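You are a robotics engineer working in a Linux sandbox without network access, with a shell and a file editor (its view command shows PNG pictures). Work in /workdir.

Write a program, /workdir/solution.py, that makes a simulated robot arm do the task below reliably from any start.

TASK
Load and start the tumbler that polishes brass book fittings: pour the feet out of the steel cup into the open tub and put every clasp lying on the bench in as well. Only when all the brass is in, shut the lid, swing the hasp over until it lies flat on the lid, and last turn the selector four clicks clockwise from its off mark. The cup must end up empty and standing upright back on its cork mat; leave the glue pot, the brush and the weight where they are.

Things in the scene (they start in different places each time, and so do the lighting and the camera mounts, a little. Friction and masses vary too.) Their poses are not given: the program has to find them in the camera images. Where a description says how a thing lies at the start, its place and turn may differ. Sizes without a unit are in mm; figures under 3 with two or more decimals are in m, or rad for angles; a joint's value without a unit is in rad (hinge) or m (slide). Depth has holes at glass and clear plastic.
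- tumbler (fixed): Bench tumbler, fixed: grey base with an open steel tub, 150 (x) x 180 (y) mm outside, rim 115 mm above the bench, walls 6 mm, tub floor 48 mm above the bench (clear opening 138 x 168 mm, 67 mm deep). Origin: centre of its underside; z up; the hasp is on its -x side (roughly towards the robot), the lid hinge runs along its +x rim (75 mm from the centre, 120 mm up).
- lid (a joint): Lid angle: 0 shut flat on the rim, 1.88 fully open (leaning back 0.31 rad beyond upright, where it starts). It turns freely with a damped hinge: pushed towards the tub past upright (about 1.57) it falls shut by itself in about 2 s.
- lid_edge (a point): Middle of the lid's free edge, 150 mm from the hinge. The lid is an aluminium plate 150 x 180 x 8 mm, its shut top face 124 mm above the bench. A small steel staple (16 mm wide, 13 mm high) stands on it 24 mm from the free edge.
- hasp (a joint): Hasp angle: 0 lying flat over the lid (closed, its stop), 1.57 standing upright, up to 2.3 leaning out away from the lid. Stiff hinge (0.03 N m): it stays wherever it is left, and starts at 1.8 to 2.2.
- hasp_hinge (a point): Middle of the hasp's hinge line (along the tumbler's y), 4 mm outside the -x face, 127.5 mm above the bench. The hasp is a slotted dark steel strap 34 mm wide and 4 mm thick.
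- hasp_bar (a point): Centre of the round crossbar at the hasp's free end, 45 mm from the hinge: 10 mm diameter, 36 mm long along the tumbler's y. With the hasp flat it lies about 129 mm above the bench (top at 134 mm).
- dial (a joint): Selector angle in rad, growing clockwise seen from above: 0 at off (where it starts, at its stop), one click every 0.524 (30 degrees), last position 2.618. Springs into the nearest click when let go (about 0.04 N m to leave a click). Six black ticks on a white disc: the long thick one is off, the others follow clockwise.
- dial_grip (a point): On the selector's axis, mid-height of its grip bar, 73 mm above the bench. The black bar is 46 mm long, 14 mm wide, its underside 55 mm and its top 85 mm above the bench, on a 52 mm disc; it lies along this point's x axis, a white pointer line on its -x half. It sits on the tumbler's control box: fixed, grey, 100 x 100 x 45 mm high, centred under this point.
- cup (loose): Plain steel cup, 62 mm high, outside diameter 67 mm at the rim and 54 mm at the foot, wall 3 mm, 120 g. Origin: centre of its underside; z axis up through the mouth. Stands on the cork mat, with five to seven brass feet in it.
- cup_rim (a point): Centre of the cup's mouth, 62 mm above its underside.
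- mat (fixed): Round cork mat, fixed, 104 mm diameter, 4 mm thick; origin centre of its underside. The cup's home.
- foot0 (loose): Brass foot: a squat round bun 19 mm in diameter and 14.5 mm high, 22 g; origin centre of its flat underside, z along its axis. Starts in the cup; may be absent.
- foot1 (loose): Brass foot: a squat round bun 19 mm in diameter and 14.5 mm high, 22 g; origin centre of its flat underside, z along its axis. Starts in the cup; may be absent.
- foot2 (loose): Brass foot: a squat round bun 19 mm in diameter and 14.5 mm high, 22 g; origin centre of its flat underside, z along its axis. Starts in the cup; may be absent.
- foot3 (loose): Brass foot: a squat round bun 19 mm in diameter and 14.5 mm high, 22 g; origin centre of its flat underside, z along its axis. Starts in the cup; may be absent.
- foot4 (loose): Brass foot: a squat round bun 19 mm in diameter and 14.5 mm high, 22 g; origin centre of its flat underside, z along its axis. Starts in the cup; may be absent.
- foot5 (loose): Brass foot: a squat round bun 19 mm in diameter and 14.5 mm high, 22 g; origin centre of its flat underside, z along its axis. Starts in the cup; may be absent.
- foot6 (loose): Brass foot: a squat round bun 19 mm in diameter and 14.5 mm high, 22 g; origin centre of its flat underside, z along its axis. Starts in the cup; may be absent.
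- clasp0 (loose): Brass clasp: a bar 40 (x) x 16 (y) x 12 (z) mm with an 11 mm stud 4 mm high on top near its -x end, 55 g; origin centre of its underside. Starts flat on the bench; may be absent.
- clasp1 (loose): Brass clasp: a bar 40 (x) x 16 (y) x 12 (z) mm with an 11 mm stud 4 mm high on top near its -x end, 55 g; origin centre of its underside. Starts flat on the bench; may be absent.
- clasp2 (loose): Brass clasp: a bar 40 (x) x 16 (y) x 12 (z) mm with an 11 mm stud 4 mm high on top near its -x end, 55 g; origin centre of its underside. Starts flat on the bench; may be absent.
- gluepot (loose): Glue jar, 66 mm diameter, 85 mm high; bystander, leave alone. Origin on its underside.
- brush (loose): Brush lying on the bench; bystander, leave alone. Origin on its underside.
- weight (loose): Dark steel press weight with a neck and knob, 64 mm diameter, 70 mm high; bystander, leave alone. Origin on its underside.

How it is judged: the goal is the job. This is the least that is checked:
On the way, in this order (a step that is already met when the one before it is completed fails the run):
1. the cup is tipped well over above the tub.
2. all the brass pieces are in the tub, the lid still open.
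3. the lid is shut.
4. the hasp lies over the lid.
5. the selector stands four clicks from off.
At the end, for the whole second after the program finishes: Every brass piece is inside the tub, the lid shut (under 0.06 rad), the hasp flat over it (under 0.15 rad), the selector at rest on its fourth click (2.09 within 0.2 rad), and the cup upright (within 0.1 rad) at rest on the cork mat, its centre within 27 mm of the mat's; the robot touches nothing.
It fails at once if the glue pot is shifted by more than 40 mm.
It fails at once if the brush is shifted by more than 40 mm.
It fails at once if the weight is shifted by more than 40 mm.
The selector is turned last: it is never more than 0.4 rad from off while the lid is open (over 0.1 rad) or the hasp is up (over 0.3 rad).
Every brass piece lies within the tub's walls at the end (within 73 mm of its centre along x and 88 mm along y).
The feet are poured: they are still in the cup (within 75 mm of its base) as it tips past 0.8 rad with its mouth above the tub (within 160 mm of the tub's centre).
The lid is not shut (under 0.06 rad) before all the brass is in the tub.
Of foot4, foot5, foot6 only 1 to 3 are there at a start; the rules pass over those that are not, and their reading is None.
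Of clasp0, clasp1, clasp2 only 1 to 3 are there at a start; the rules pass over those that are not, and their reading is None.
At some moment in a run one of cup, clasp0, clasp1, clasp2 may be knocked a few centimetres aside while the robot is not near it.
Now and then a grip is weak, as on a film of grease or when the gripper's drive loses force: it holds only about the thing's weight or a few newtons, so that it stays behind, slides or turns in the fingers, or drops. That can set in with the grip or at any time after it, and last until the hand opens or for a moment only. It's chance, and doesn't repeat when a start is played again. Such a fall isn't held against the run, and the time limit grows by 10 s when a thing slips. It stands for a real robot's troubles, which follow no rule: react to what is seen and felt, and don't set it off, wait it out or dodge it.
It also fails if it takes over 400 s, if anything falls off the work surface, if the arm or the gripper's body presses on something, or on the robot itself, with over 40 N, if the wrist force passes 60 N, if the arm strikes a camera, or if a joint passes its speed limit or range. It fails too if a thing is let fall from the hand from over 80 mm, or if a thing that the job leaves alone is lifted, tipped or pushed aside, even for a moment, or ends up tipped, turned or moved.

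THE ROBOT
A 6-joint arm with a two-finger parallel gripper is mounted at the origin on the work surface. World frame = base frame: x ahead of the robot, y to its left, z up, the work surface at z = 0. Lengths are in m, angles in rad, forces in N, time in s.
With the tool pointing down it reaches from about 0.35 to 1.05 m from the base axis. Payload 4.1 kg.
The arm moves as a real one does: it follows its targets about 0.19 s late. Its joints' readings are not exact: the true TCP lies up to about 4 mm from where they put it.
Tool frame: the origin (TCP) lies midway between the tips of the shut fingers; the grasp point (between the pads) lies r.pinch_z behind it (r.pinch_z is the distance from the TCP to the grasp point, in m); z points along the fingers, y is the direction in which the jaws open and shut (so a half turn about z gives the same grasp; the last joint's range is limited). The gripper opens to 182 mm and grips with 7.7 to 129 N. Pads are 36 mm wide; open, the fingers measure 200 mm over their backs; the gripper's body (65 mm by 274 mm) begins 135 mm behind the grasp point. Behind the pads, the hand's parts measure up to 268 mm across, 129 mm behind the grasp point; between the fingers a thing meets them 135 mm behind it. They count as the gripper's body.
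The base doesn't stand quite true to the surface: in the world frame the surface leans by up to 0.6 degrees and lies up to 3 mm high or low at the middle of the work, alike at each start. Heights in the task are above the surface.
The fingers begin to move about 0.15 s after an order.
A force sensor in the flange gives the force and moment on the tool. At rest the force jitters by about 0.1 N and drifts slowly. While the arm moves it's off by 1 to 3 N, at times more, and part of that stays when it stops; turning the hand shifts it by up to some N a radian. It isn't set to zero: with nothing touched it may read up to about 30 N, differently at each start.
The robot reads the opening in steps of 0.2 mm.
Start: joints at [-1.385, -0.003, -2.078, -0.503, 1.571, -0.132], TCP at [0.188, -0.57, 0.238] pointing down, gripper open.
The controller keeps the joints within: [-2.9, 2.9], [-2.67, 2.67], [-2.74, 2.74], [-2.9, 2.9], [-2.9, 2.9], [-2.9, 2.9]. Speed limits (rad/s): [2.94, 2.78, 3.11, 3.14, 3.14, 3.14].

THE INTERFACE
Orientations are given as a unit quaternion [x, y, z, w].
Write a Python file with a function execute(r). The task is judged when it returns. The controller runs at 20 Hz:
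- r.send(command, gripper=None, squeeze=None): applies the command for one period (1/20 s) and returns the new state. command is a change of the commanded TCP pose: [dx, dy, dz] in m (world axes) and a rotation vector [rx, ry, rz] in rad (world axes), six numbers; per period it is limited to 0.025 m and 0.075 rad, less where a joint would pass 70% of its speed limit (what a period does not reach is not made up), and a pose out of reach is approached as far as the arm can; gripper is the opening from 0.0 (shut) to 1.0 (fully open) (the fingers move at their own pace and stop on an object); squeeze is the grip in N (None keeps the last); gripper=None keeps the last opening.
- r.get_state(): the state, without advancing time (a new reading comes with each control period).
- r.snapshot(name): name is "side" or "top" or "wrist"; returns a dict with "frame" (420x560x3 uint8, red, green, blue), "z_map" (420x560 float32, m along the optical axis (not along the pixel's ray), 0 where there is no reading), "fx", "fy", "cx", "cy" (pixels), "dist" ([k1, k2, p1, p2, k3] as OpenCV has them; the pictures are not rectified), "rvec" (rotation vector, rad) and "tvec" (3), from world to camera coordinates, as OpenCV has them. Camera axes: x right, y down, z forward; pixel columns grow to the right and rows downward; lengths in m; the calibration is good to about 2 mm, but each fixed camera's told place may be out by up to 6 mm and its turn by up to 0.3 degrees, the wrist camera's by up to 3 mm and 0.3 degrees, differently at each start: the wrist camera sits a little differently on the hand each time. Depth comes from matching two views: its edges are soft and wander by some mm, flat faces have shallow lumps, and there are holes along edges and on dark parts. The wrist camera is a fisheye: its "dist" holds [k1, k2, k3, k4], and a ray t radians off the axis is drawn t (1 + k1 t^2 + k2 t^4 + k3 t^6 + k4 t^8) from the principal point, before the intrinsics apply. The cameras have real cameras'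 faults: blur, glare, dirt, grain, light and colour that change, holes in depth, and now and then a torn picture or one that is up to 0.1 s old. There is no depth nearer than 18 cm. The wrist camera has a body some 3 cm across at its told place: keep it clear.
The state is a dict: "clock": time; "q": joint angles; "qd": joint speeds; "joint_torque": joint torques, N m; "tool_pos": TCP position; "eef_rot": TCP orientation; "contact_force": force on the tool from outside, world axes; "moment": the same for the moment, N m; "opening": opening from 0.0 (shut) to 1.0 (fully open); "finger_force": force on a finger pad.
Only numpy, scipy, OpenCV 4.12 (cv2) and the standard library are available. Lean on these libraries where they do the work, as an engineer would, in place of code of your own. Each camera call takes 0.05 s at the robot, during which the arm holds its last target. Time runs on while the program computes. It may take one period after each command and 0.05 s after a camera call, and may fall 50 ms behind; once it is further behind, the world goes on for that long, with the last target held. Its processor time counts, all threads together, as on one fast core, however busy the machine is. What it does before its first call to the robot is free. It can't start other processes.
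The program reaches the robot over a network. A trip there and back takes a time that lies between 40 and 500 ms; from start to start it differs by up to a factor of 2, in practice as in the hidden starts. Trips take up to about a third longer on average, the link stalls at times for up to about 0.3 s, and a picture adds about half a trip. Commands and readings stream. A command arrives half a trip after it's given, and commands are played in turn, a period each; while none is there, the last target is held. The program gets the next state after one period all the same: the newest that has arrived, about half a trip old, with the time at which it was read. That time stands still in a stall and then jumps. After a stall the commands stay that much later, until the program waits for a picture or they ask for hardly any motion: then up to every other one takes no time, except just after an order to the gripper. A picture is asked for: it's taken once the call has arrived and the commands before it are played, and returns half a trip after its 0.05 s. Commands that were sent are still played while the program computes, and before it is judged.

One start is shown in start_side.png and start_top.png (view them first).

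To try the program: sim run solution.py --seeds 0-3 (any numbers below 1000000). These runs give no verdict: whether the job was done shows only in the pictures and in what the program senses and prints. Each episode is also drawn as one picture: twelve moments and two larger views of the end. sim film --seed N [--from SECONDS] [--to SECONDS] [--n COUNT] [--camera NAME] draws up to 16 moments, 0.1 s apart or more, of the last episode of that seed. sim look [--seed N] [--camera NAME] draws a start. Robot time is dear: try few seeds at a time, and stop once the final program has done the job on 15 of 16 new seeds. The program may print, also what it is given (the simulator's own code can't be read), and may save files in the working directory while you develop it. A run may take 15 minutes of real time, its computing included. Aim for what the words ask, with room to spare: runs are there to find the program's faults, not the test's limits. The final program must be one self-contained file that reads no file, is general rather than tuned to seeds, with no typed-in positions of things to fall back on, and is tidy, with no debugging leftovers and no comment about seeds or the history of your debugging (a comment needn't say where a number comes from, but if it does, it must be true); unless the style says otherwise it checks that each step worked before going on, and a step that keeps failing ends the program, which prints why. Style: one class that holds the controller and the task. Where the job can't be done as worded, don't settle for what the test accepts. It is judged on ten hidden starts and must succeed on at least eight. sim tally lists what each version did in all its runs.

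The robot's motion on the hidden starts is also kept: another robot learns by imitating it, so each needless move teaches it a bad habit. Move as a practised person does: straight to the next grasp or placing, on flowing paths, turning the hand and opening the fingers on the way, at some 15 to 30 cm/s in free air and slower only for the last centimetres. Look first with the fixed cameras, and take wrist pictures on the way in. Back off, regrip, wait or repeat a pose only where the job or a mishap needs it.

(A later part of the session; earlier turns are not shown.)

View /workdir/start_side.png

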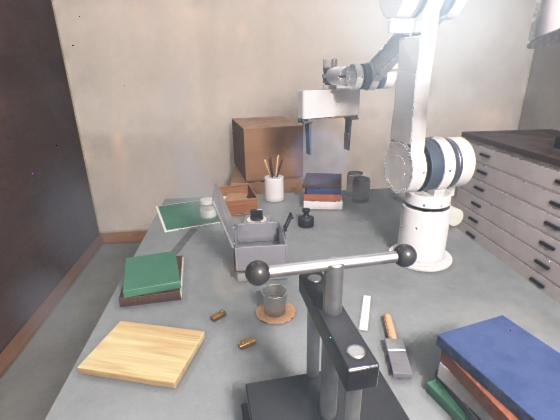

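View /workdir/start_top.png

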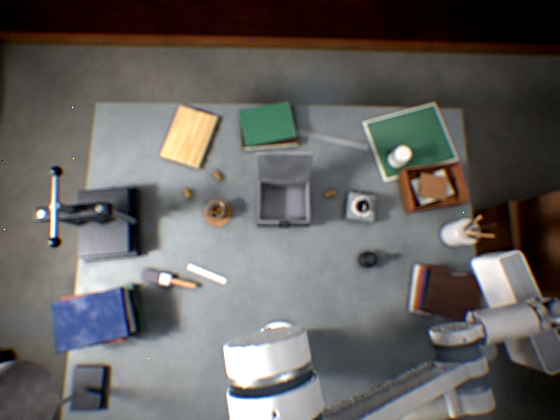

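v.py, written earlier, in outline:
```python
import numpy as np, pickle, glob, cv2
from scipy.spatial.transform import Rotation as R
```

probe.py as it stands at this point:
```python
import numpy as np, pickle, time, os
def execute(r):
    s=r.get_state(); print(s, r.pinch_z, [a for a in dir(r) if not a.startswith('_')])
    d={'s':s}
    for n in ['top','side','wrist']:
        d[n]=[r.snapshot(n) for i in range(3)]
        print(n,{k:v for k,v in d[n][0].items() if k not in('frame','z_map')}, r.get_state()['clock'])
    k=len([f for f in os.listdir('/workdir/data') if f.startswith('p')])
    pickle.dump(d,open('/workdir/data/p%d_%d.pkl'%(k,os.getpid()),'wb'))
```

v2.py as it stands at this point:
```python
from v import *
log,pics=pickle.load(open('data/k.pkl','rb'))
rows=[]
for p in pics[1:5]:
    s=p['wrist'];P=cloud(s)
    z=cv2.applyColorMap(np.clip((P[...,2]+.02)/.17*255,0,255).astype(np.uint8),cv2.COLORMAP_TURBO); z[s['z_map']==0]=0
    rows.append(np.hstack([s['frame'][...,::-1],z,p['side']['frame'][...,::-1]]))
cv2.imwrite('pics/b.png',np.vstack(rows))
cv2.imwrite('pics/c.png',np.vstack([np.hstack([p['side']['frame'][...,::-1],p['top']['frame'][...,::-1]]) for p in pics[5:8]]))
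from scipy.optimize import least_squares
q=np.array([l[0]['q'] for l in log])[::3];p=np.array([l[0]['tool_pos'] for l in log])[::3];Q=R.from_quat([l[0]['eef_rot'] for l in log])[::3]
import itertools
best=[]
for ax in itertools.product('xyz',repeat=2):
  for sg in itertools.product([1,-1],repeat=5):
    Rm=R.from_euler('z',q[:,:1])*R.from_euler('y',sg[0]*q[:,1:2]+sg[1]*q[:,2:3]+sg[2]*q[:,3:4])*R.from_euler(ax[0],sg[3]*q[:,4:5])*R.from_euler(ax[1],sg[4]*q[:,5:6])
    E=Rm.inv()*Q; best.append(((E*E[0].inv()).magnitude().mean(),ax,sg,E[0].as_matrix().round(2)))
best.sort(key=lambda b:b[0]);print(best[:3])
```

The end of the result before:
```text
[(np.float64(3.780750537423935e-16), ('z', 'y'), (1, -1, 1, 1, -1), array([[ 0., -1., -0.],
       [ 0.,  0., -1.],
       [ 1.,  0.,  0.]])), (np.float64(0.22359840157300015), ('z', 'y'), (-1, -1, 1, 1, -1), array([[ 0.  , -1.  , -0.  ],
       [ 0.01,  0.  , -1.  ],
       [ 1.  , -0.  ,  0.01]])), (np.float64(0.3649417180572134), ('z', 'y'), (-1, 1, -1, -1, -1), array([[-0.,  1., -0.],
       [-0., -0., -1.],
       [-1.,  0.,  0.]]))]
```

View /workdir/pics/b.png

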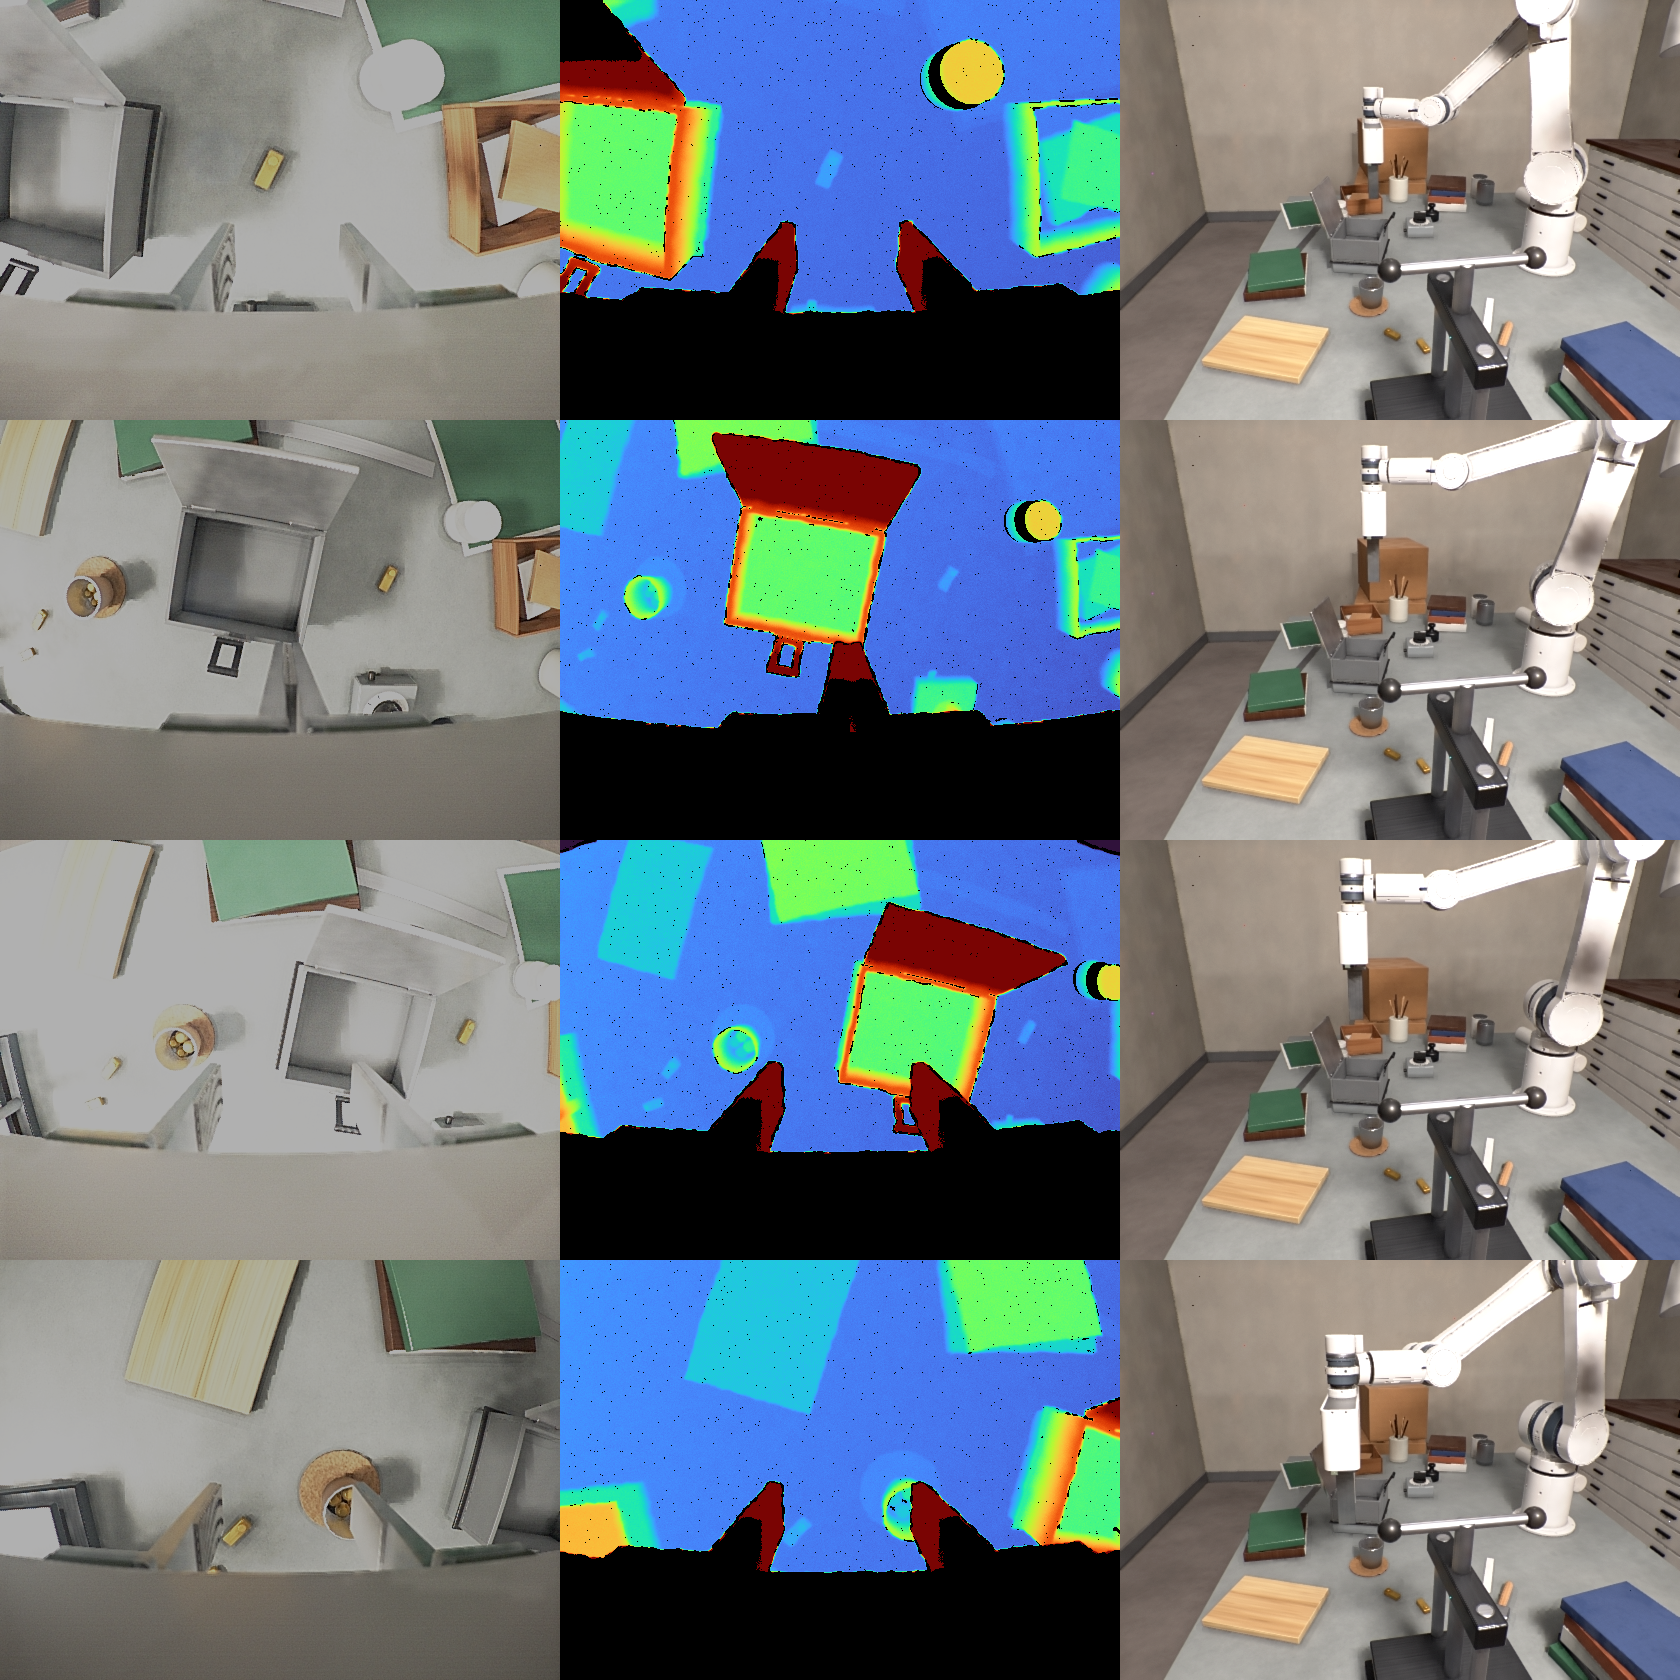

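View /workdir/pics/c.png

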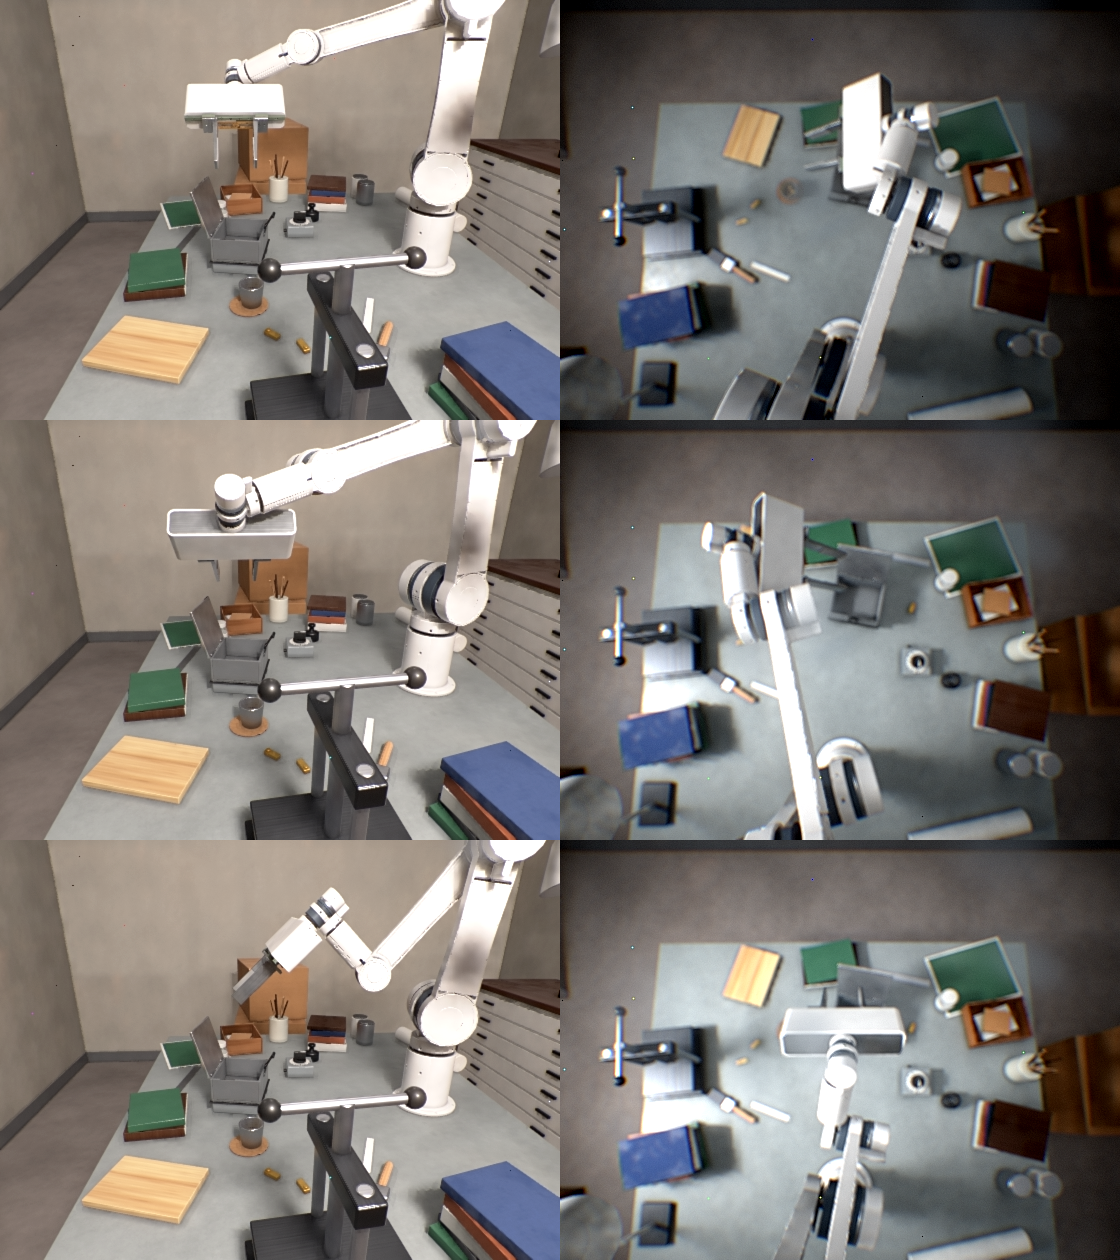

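```bash
cd /workdir; cat > v3.py <<'E'
from v import *
np.set_printoptions(precision=5,suppress=True,linewidth=150)
log,pics=pickle.load(open('data/k.pkl','rb'))
q=np.array([l[0]['q'] for l in log]);p=np.array([l[0]['tool_pos'] for l in log]);Q=R.from_quat([l[0]['eef_rot'] for l in log])
e=lambda a,v:R.from_euler(a,v[:,None])
R1=e('z',q[:,0]);R2=R1*e('y',q[:,1]);R3=R2*e('y',-q[:,2]);R4=R3*e('y',q[:,3]);R5=R4*e('z',q[:,4])
cols=[np.tile([0,0,1.],(len(q),1)),R1.apply([1,0,0]),R1.apply([0,1,0])]+[X.apply(v) for X in (R2,R3,R4) for v in ([1,0,0],[0,0,1])]+[R5.apply([1,0,0]),Q.apply([0,0,1]),Q.apply([1,0,0]),Q.apply([0,1,0])]
A=np.stack(cols,-1).reshape(-1,len(cols));x=np.linalg.lstsq(A,p.ravel(),rcond=None)[0];print(x,np.abs(A@x-p.ravel()).max())
# fingers
for k in (1,2,4):
    s=pics[k]['wrist'];P=cloud(s);st=pics[k]['s'];L=(P-st['tool_pos'])@R.from_quat(st['eef_rot']).as_matrix()
    m=(s['z_map']>0)&(L[...,2]<.01)&(abs(L[...,0])<.04)&(abs(L[...,1])<.07)
    L=L[m];print(st['opening'],len(L))
    for z in np.arange(-.06,.005,.01):
        for sg in(1,-1):
            a=L[(abs(L[:,2]-z)<.005)&(L[:,1]*sg>0)]
            if len(a)>5:print(round(z,3),np.percentile(a[:,0],[2,98]),np.percentile(a[:,1],[2,98]),end=' | ')
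        print()
# heightmap
def hm(P,res=.004):
    P=P[(P[:,0]>-.1)&(P[:,0]<1.15)&(abs(P[:,1])<.95)]
    H=np.full((int(1.25/res)+1,int(1.9/res)+1),-.03);np.maximum.at(H,(((1.15-P[:,0])/res).astype(int),((.95-P[:,1])/res).astype(int)),P[:,2]);return H
d=pickle.load(open(fs[3],'rb'))
out=[]
for n in('top','side'):
    s=d[n][0];H=hm(cloud(s)[s['z_map']>0]);im=cv2.applyColorMap(np.clip((H+.03)/.45*255,0,255).astype(np.uint8),cv2.COLORMAP_TURBO)
    im=cv2.resize(im,None,fx=2.5,fy=2.5,interpolation=0)
    for y in np.arange(-.8,.9,.2):u=int((.95-y)*625);cv2.line(im,(u,0),(u,900),(255,255,255));cv2.putText(im,'%.1f'%y,(u,15),0,.5,(255,255,255))
    for x in np.arange(0,1.1,.2):u=int((1.15-x)*625);cv2.line(im,(0,u),(1300,u),(255,255,255));cv2.putText(im,'%.1f'%x,(0,u),0,.5,(255,255,255))
    out.append(im)
cv2.imwrite('pics/b.png',np.vstack(out))
# arm clouds in link-4 frame
out=[]
for k in (5,6,7,3):
    st=pics[k]['s'];q=st['q'];R4=R.from_euler('z',q[0])*R.from_euler('y',q[1]-q[2]+q[3]);Rt=R.from_quat(st['eef_rot'])
    P=np.vstack([cloud(pics[k][n])[pics[k][n]['z_map']>0] for n in('top','side')]);L=Rt.inv().apply(P-st['tool_pos'])
    L=L[(np.abs(L-[0,0,-.25])<.35).all(1)&(P[:,2]>.28)];row=[]
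    for a,b in((0,2),(1,2),(0,1)):
        im=np.zeros((420,420,3),np.uint8);c=((L-[0,0,-.25]+.35)*600).astype(int).clip(0,419);im[c[:,b],c[:,a]]=255
        for g in range(30,420,60): im[g,::3]=(0,0,255);im[::3,g]=(0,0,255)
        row.append(im)
    out.append(np.hstack(row))
cv2.imwrite('pics/c.png',np.vstack(out))
print([ (l[0]['clock'].__round__(3), (l[0]['tool_pos']-l[1])[1].round(4)) for l in log[30:62]])
E
python3 v3.py
```

View /workdir/pics/b.png

View /workdir/pics/c.png

```text
[ 0.31158 -0.       0.0787   0.       0.44826  0.       0.42654 -0.       0.22274 -0.       0.31554  0.      -0.     ] 1.1102230246251565e-15
0.4005050505050505 3506
-0.06 [-0.01511  0.01746] [0.03612 0.04991] | -0.06 [-0.01642  0.0168 ] [-0.0474 -0.0354] | 
-0.05 [-0.01619  0.0175 ] [0.03625 0.04911] | -0.05 [-0.01802  0.01701] [-0.04662 -0.03548] | 
-0.04 [-0.02077  0.01723] [0.0362  0.04519] | -0.04 [-0.0181   0.01685] [-0.0497  -0.03538] | 
-0.03 [-0.01982  0.01721] [0.03613 0.0572 ] | -0.03 [-0.02924  0.01666] [-0.04591 -0.03538] | 
-0.02 [-0.02568  0.01699] [0.036   0.04518] | -0.02 [-0.02563  0.01654] [-0.04334 -0.0354 ] | 
-0.01 [-0.02137  0.01696] [0.03596 0.04444] | -0.01 [-0.02546  0.01676] [-0.04888 -0.0356 ] | 
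0.0 [-0.02411  0.0156 ] [0.03635 0.05335] | 0.0 [-0.02784  0.01527] [-0.04832 -0.03639] | 
0.002678963548528766 1294
-0.06 [0.01011 0.01675] [0.00012 0.01362] | -0.06 [0.00875 0.0167 ] [-0.0117  -0.00043] | 
-0.05 [0.00772 0.01692] [0.00025 0.01415] | -0.05 [0.01448 0.01689] [-0.00974 -0.00025] | 
-0.04 [0.0036 0.0171] [0.00048 0.01528] | -0.04 [-0.00553  0.01667] [-0.02591 -0.00009] | 
-0.03 [0.01114 0.01682] [0.00012 0.0114 ] | -0.03 [0.01187 0.01676] [-0.00982 -0.00042] | 
-0.02 [-0.0097   0.01686] [0.00034 0.01954] | -0.02 [0.00599 0.01717] [-0.01088 -0.00025] | 
-0.01 [0.00732 0.01655] [0.00053 0.01196] | -0.01 [0.01251 0.01718] [-0.00861 -0.00012] | 
0.0 [-0.013   0.0155] [0.00022 0.01993] | 0.0 [0.00308 0.01626] [-0.01047 -0.00143] | 
0.49962670180061486 3857
-0.06 [-0.01531  0.01699] [0.04564 0.05758] | -0.06 [-0.01618  0.01758] [-0.05705 -0.04337] | 
-0.05 [-0.01557  0.01696] [0.04574 0.0568 ] | -0.05 [-0.01621  0.01689] [-0.05643 -0.04353] | 
-0.04 [-0.01797  0.01736] [0.04599 0.05752] | -0.04 [-0.01688  0.01674] [-0.05389 -0.04354] | 
-0.03 [-0.01978  0.01716] [0.04577 0.05533] | -0.03 [-0.0189   0.01654] [-0.05307 -0.04355] | 
-0.02 [-0.0219   0.01682] [0.04575 0.05658] | -0.02 [-0.025    0.01699] [-0.05609 -0.04362] | 
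-0.01 [-0.02459  0.01668] [0.04577 0.06212] | -0.01 [-0.03072  0.01719] [-0.05595 -0.04374] | 
0.0 [-0.02757  0.01532] [0.04659 0.05779] | 0.0 [-0.03457  0.01566] [-0.06033 -0.04479] | 
[(1.392, np.float64(-0.0733)), (1.475, np.float64(-0.0643)), (1.492, np.float64(-0.0666)), (1.542, np.float64(-0.0624)), (1.592, np.float64(-0.0582)), (1.667, np.float64(-0.0506)), (1.725, np.float64(-0.0456)), (1.775, np.float64(-0.0413)), (1.825, np.float64(-0.0366)), (1.842, np.float64(-0.0357)), (1.892, np.float64(-0.0303)), (1.967, np.float64(-0.0226)), (2.025, np.float64(-0.0177)), (2.058, np.float64(-0.0153)), (2.108, np.float64(-0.012)), (2.175, np.float64(-0.008)), (2.192, np.float64(-0.0071)), (2.242, np.float64(-0.0047)), (2.325, np.float64(-0.0019)), (2.342, np.float64(-0.0015)), (2.392, np.float64(-0.0008)), (2.458, np.float64(-0.0004)), (2.517, np.float64(-0.0004)), (3.892, np.float64(-0.0002)), (3.942, np.float64(-0.0011)), (4.025, np.float64(-0.0026)), (4.075, np.float64(-0.0047)), (4.117, np.float64(-0.0071)), (4.167, np.float64(-0.01)), (4.225, np.float64(-0.0132)), (4.275, np.float64(-0.0168)), (4.317, np.float64(-0.0205))]
```

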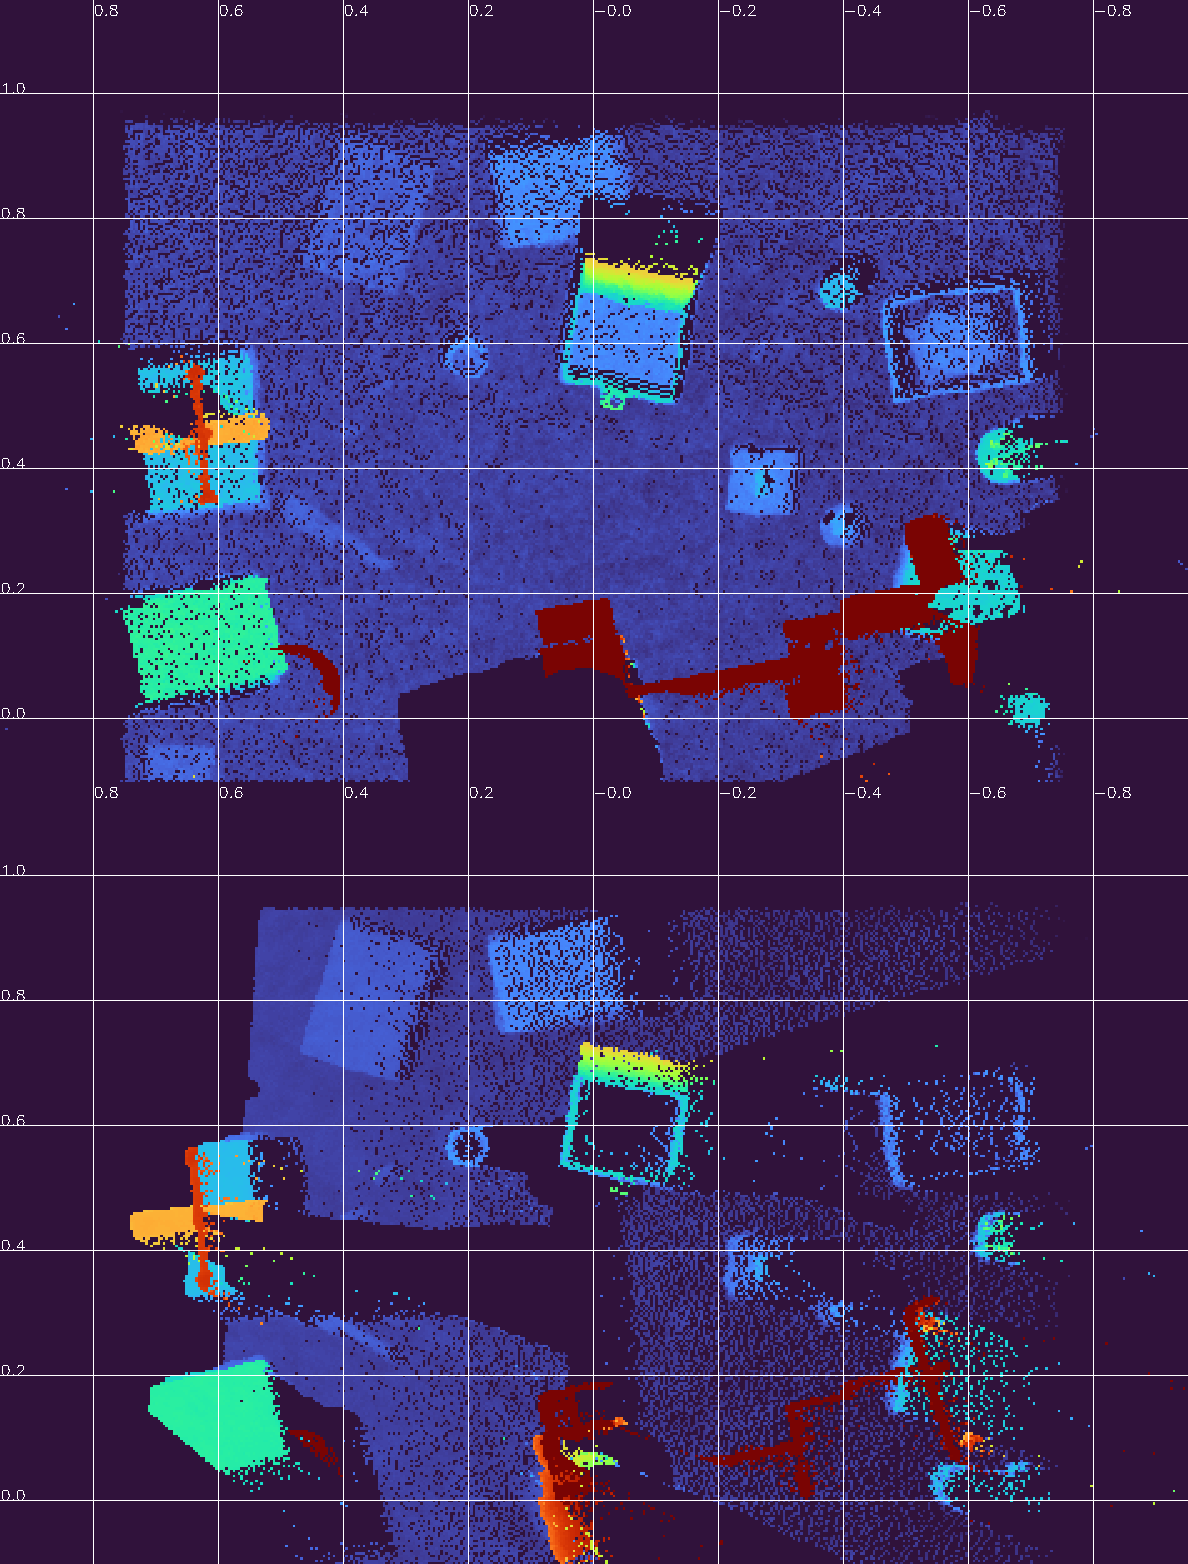

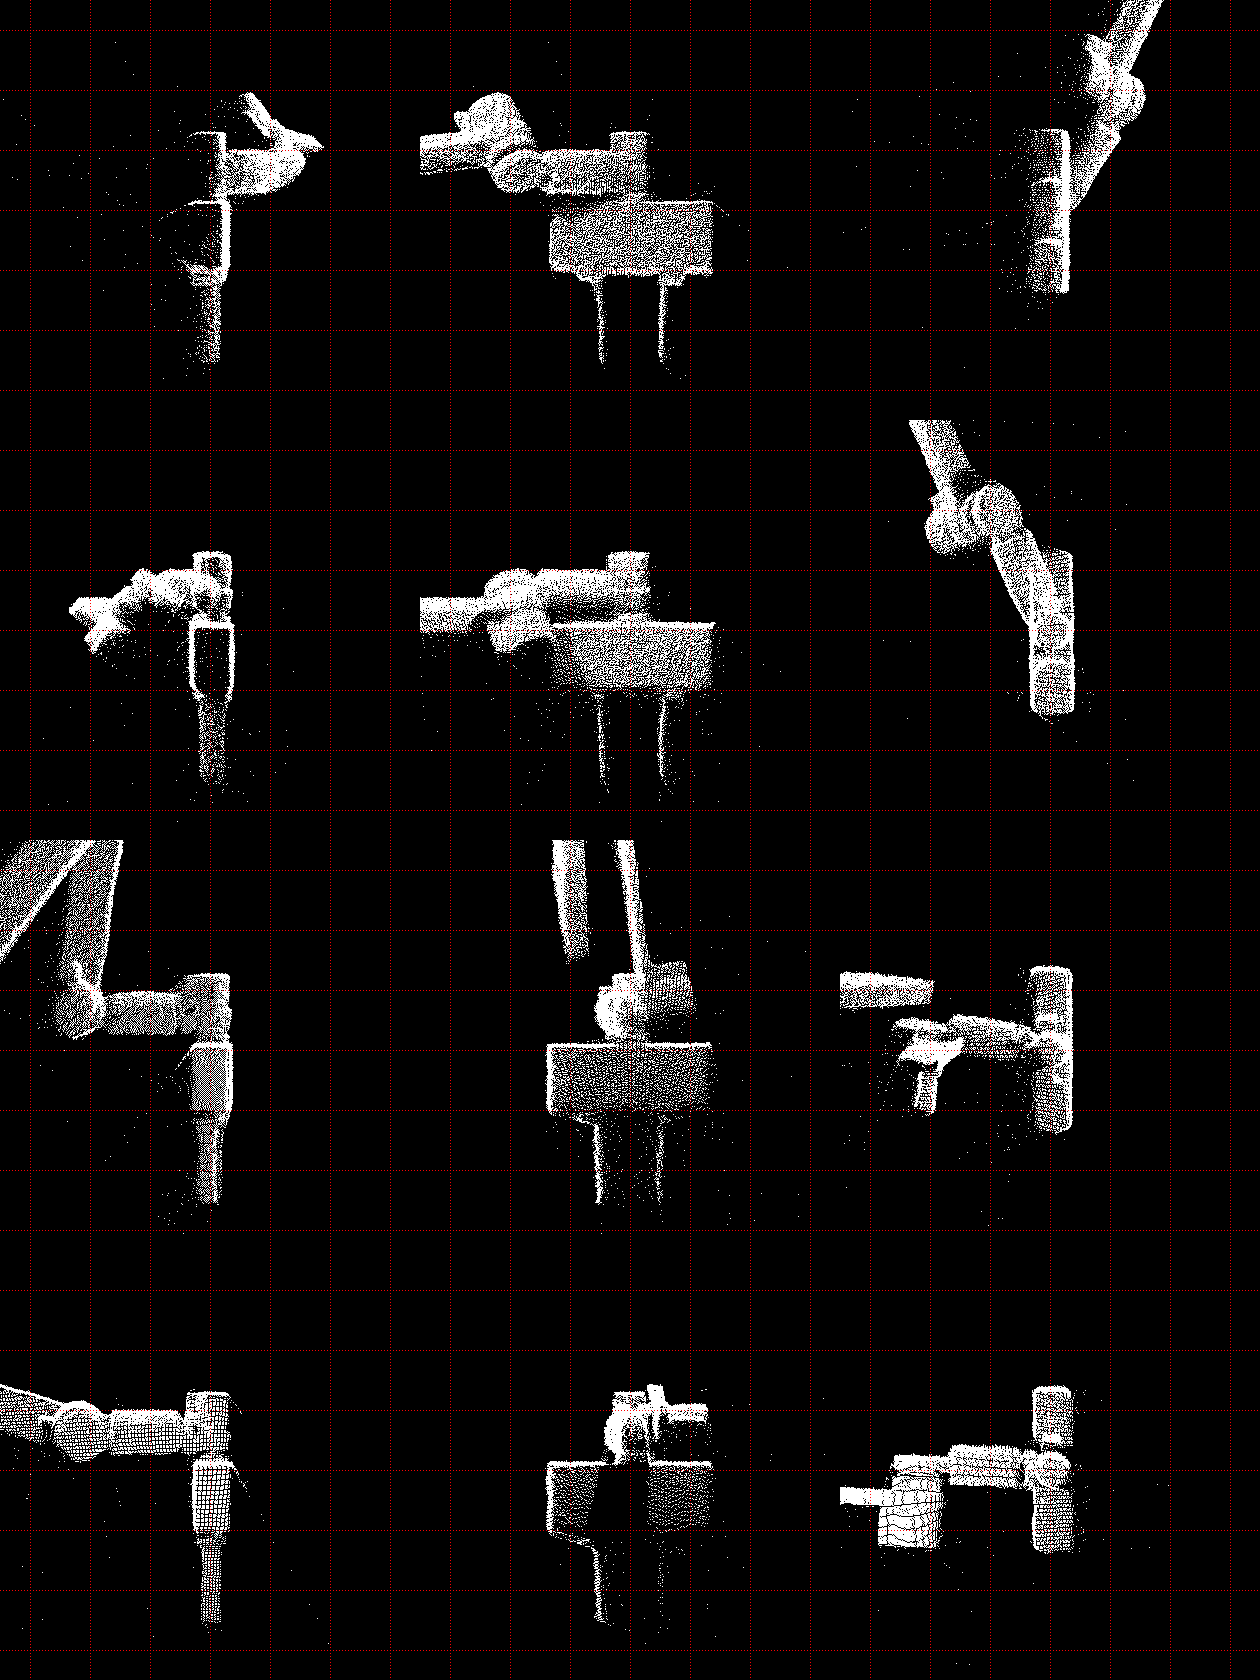

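```bash
cd /workdir; cat > v4.py <<'E'
from v import *
np.set_printoptions(precision=1,suppress=True,linewidth=170)
ims=[]
for f in fs:
  d=pickle.load(open(f,'rb'));st=d['s']
  for s in d['wrist'][:2]:
    P=cloud(s);L=(P-st['tool_pos'])@R.from_quat(st['eef_rot']).as_matrix()*1000
    ok=s['z_map']>0
    o=[]
    for sg in(1,-1):
        a=L[ok&(abs(L[...,1]*sg-95)<12)&(abs(L[...,0])<25)&(L[...,2]<12)&(L[...,2]>-50)]
        face=a[(abs(a[:,0])<10)&(a[:,2]<-8)]; y=np.median(face[:,1])
        e=a[(a[:,2]<-8)&((a[:,1]-y)*sg>2)&((a[:,1]-y)*sg<7)&(a[:,0]>8)]
        t=a[(abs(a[:,1]-y)<1.5)&(abs(a[:,0])<14)]
        o+=[y,np.median(e[:,0]),np.percentile(t[:,2],97)]
    b=P[ok&(abs(P[...,2])<.012)];c=np.linalg.lstsq(np.c_[b[:,:2]-[.3,-.55],np.ones(len(b))],b[:,2],rcond=None)[0]
    print(np.array(o),c*1000)
  s=d['wrist'][0]
  z=cv2.applyColorMap(np.clip((L[...,2]+60)/80*255,0,255).astype(np.uint8),cv2.COLORMAP_TURBO); z[~ok]=0
  ims.append(cv2.resize(np.vstack([s['frame'][205:305,90:190,::-1],z[205:305,90:190]]),None,fx=2,fy=2,interpolation=0))
  for n in('top','side'):
    s=d[n][0];P=cloud(s);b=P[(s['z_map']>0)&(abs(P[...,2])<.02)&(abs(P[...,0]-.5)<.2)&(abs(P[...,1])<.4)]
    for i in range(3):
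        A=np.c_[b[:,:2]-[.55,0],np.ones(len(b))];c=np.linalg.lstsq(A,b[:,2],rcond=None)[0];e=A@c-b[:,2];b=b[abs(e)<2.5*e.std()]
    print('   ',n,c*1000,e.std()*1000)
cv2.imwrite('pics/c.png',np.hstack(ims))
E
python3 v4.py; cat > probe.py <<'E'
import pickle, os, time
def execute(r):
    d={'s':r.get_state()}
    for n in ['top','side','wrist']: d[n]=[r.snapshot(n) for i in range(1+(n=='top'))]
    pickle.dump(d,open('/workdir/data/pp_%d.pkl'%(os.getpid()),'wb'))
E
sim run probe.py --seeds 8-23 | tail -1
```

View /workdir/pics/c.png

```text
[ 91.2  15.4  -4.4 -91.2  15.5  -4.3] [ 4.9 -0.7 -1.7]
[ 91.   15.3  -5.  -91.1  15.6  -4.6] [ 4.9 -0.7 -1.7]
    top [6.2 6.2 3.2] 3.861590351847778
    side [ 4.9  8.5 -1.2] 2.4327515581638446
[ 88.7  16.7  -5.  -93.6  16.4  -7. ] [ 7.6  2.  -0.2]
[ 88.9  16.6  -5.  -93.7  16.5  -7. ] [ 7.6  2.  -0.2]
    top [ 1.3 10.4  3.3] 3.7976101965638374
    side [-2.6  5.1 -1.1] 1.934975122593516
[ 90.3  17.5  -6.2 -91.5  17.8  -7. ] [8.6 2.6 1.3]
[ 90.2  17.4  -6.3 -91.6  17.9  -6.9] [8.6 2.6 1.3]
    top [2.8 1.6 9.5] 3.8192463035221915
    side [4.  1.8 4.2] 1.8898098643715904
[ 91.   16.4  -5.4 -90.3  16.1  -7.8] [10.4  2.8  2.2]
[ 90.5  16.1  -5.8 -90.6  15.9  -7.1] [10.3  2.9  2.2]
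    top [ 2.7  6.6 -1. ] 3.750912156913616
    side [-5.2  6.2 -4. ] 2.3231347866059844
[ 90.9  19.7  -5.  -90.6  19.9  -4.4] [ 6.8 -0.2 -0.4]
[ 91.1  19.6  -4.9 -90.4  20.   -5.5] [ 6.8 -0.1 -0.4]
    top [ 4.4  4.9 -1.6] 3.7731909867691655
    side [ 3.4  6.  -3.3] 2.2563295103505263
[ 90.5  18.7  -3.6 -91.5  18.2  -3.5] [ 7.4  1.7 -1.8]
[ 90.4  18.6  -3.7 -91.   18.3  -4. ] [ 7.5  1.7 -1.8]
    top [ 0.2  4.4 -0.2] 3.8860288118591817
    side [ 1.3  5.4 -5.7] 2.1454345749075627
[ 91.3  17.7  -7.6 -90.8  17.2  -7.6] [7.9 3.4 2.2]
[ 91.3  17.6  -7.4 -90.7  17.2  -8.1] [8.  3.4 2.2]
    top [ 3.6 -0.1  5.8] 3.818843687612175
    side [8.3 2.9 3.1] 2.1077678160514814
[ 89.6  17.2  -6.2 -92.2  17.4  -5.6] [5.  2.9 0.4]
[ 89.5  17.5  -6.  -92.3  17.4  -6.3] [5.  2.9 0.4]
    top [5.7 3.7 1.2] 3.7419480305111685
    side [ 1.3  5.1 -0.2] 2.376256650747412
16 run
```

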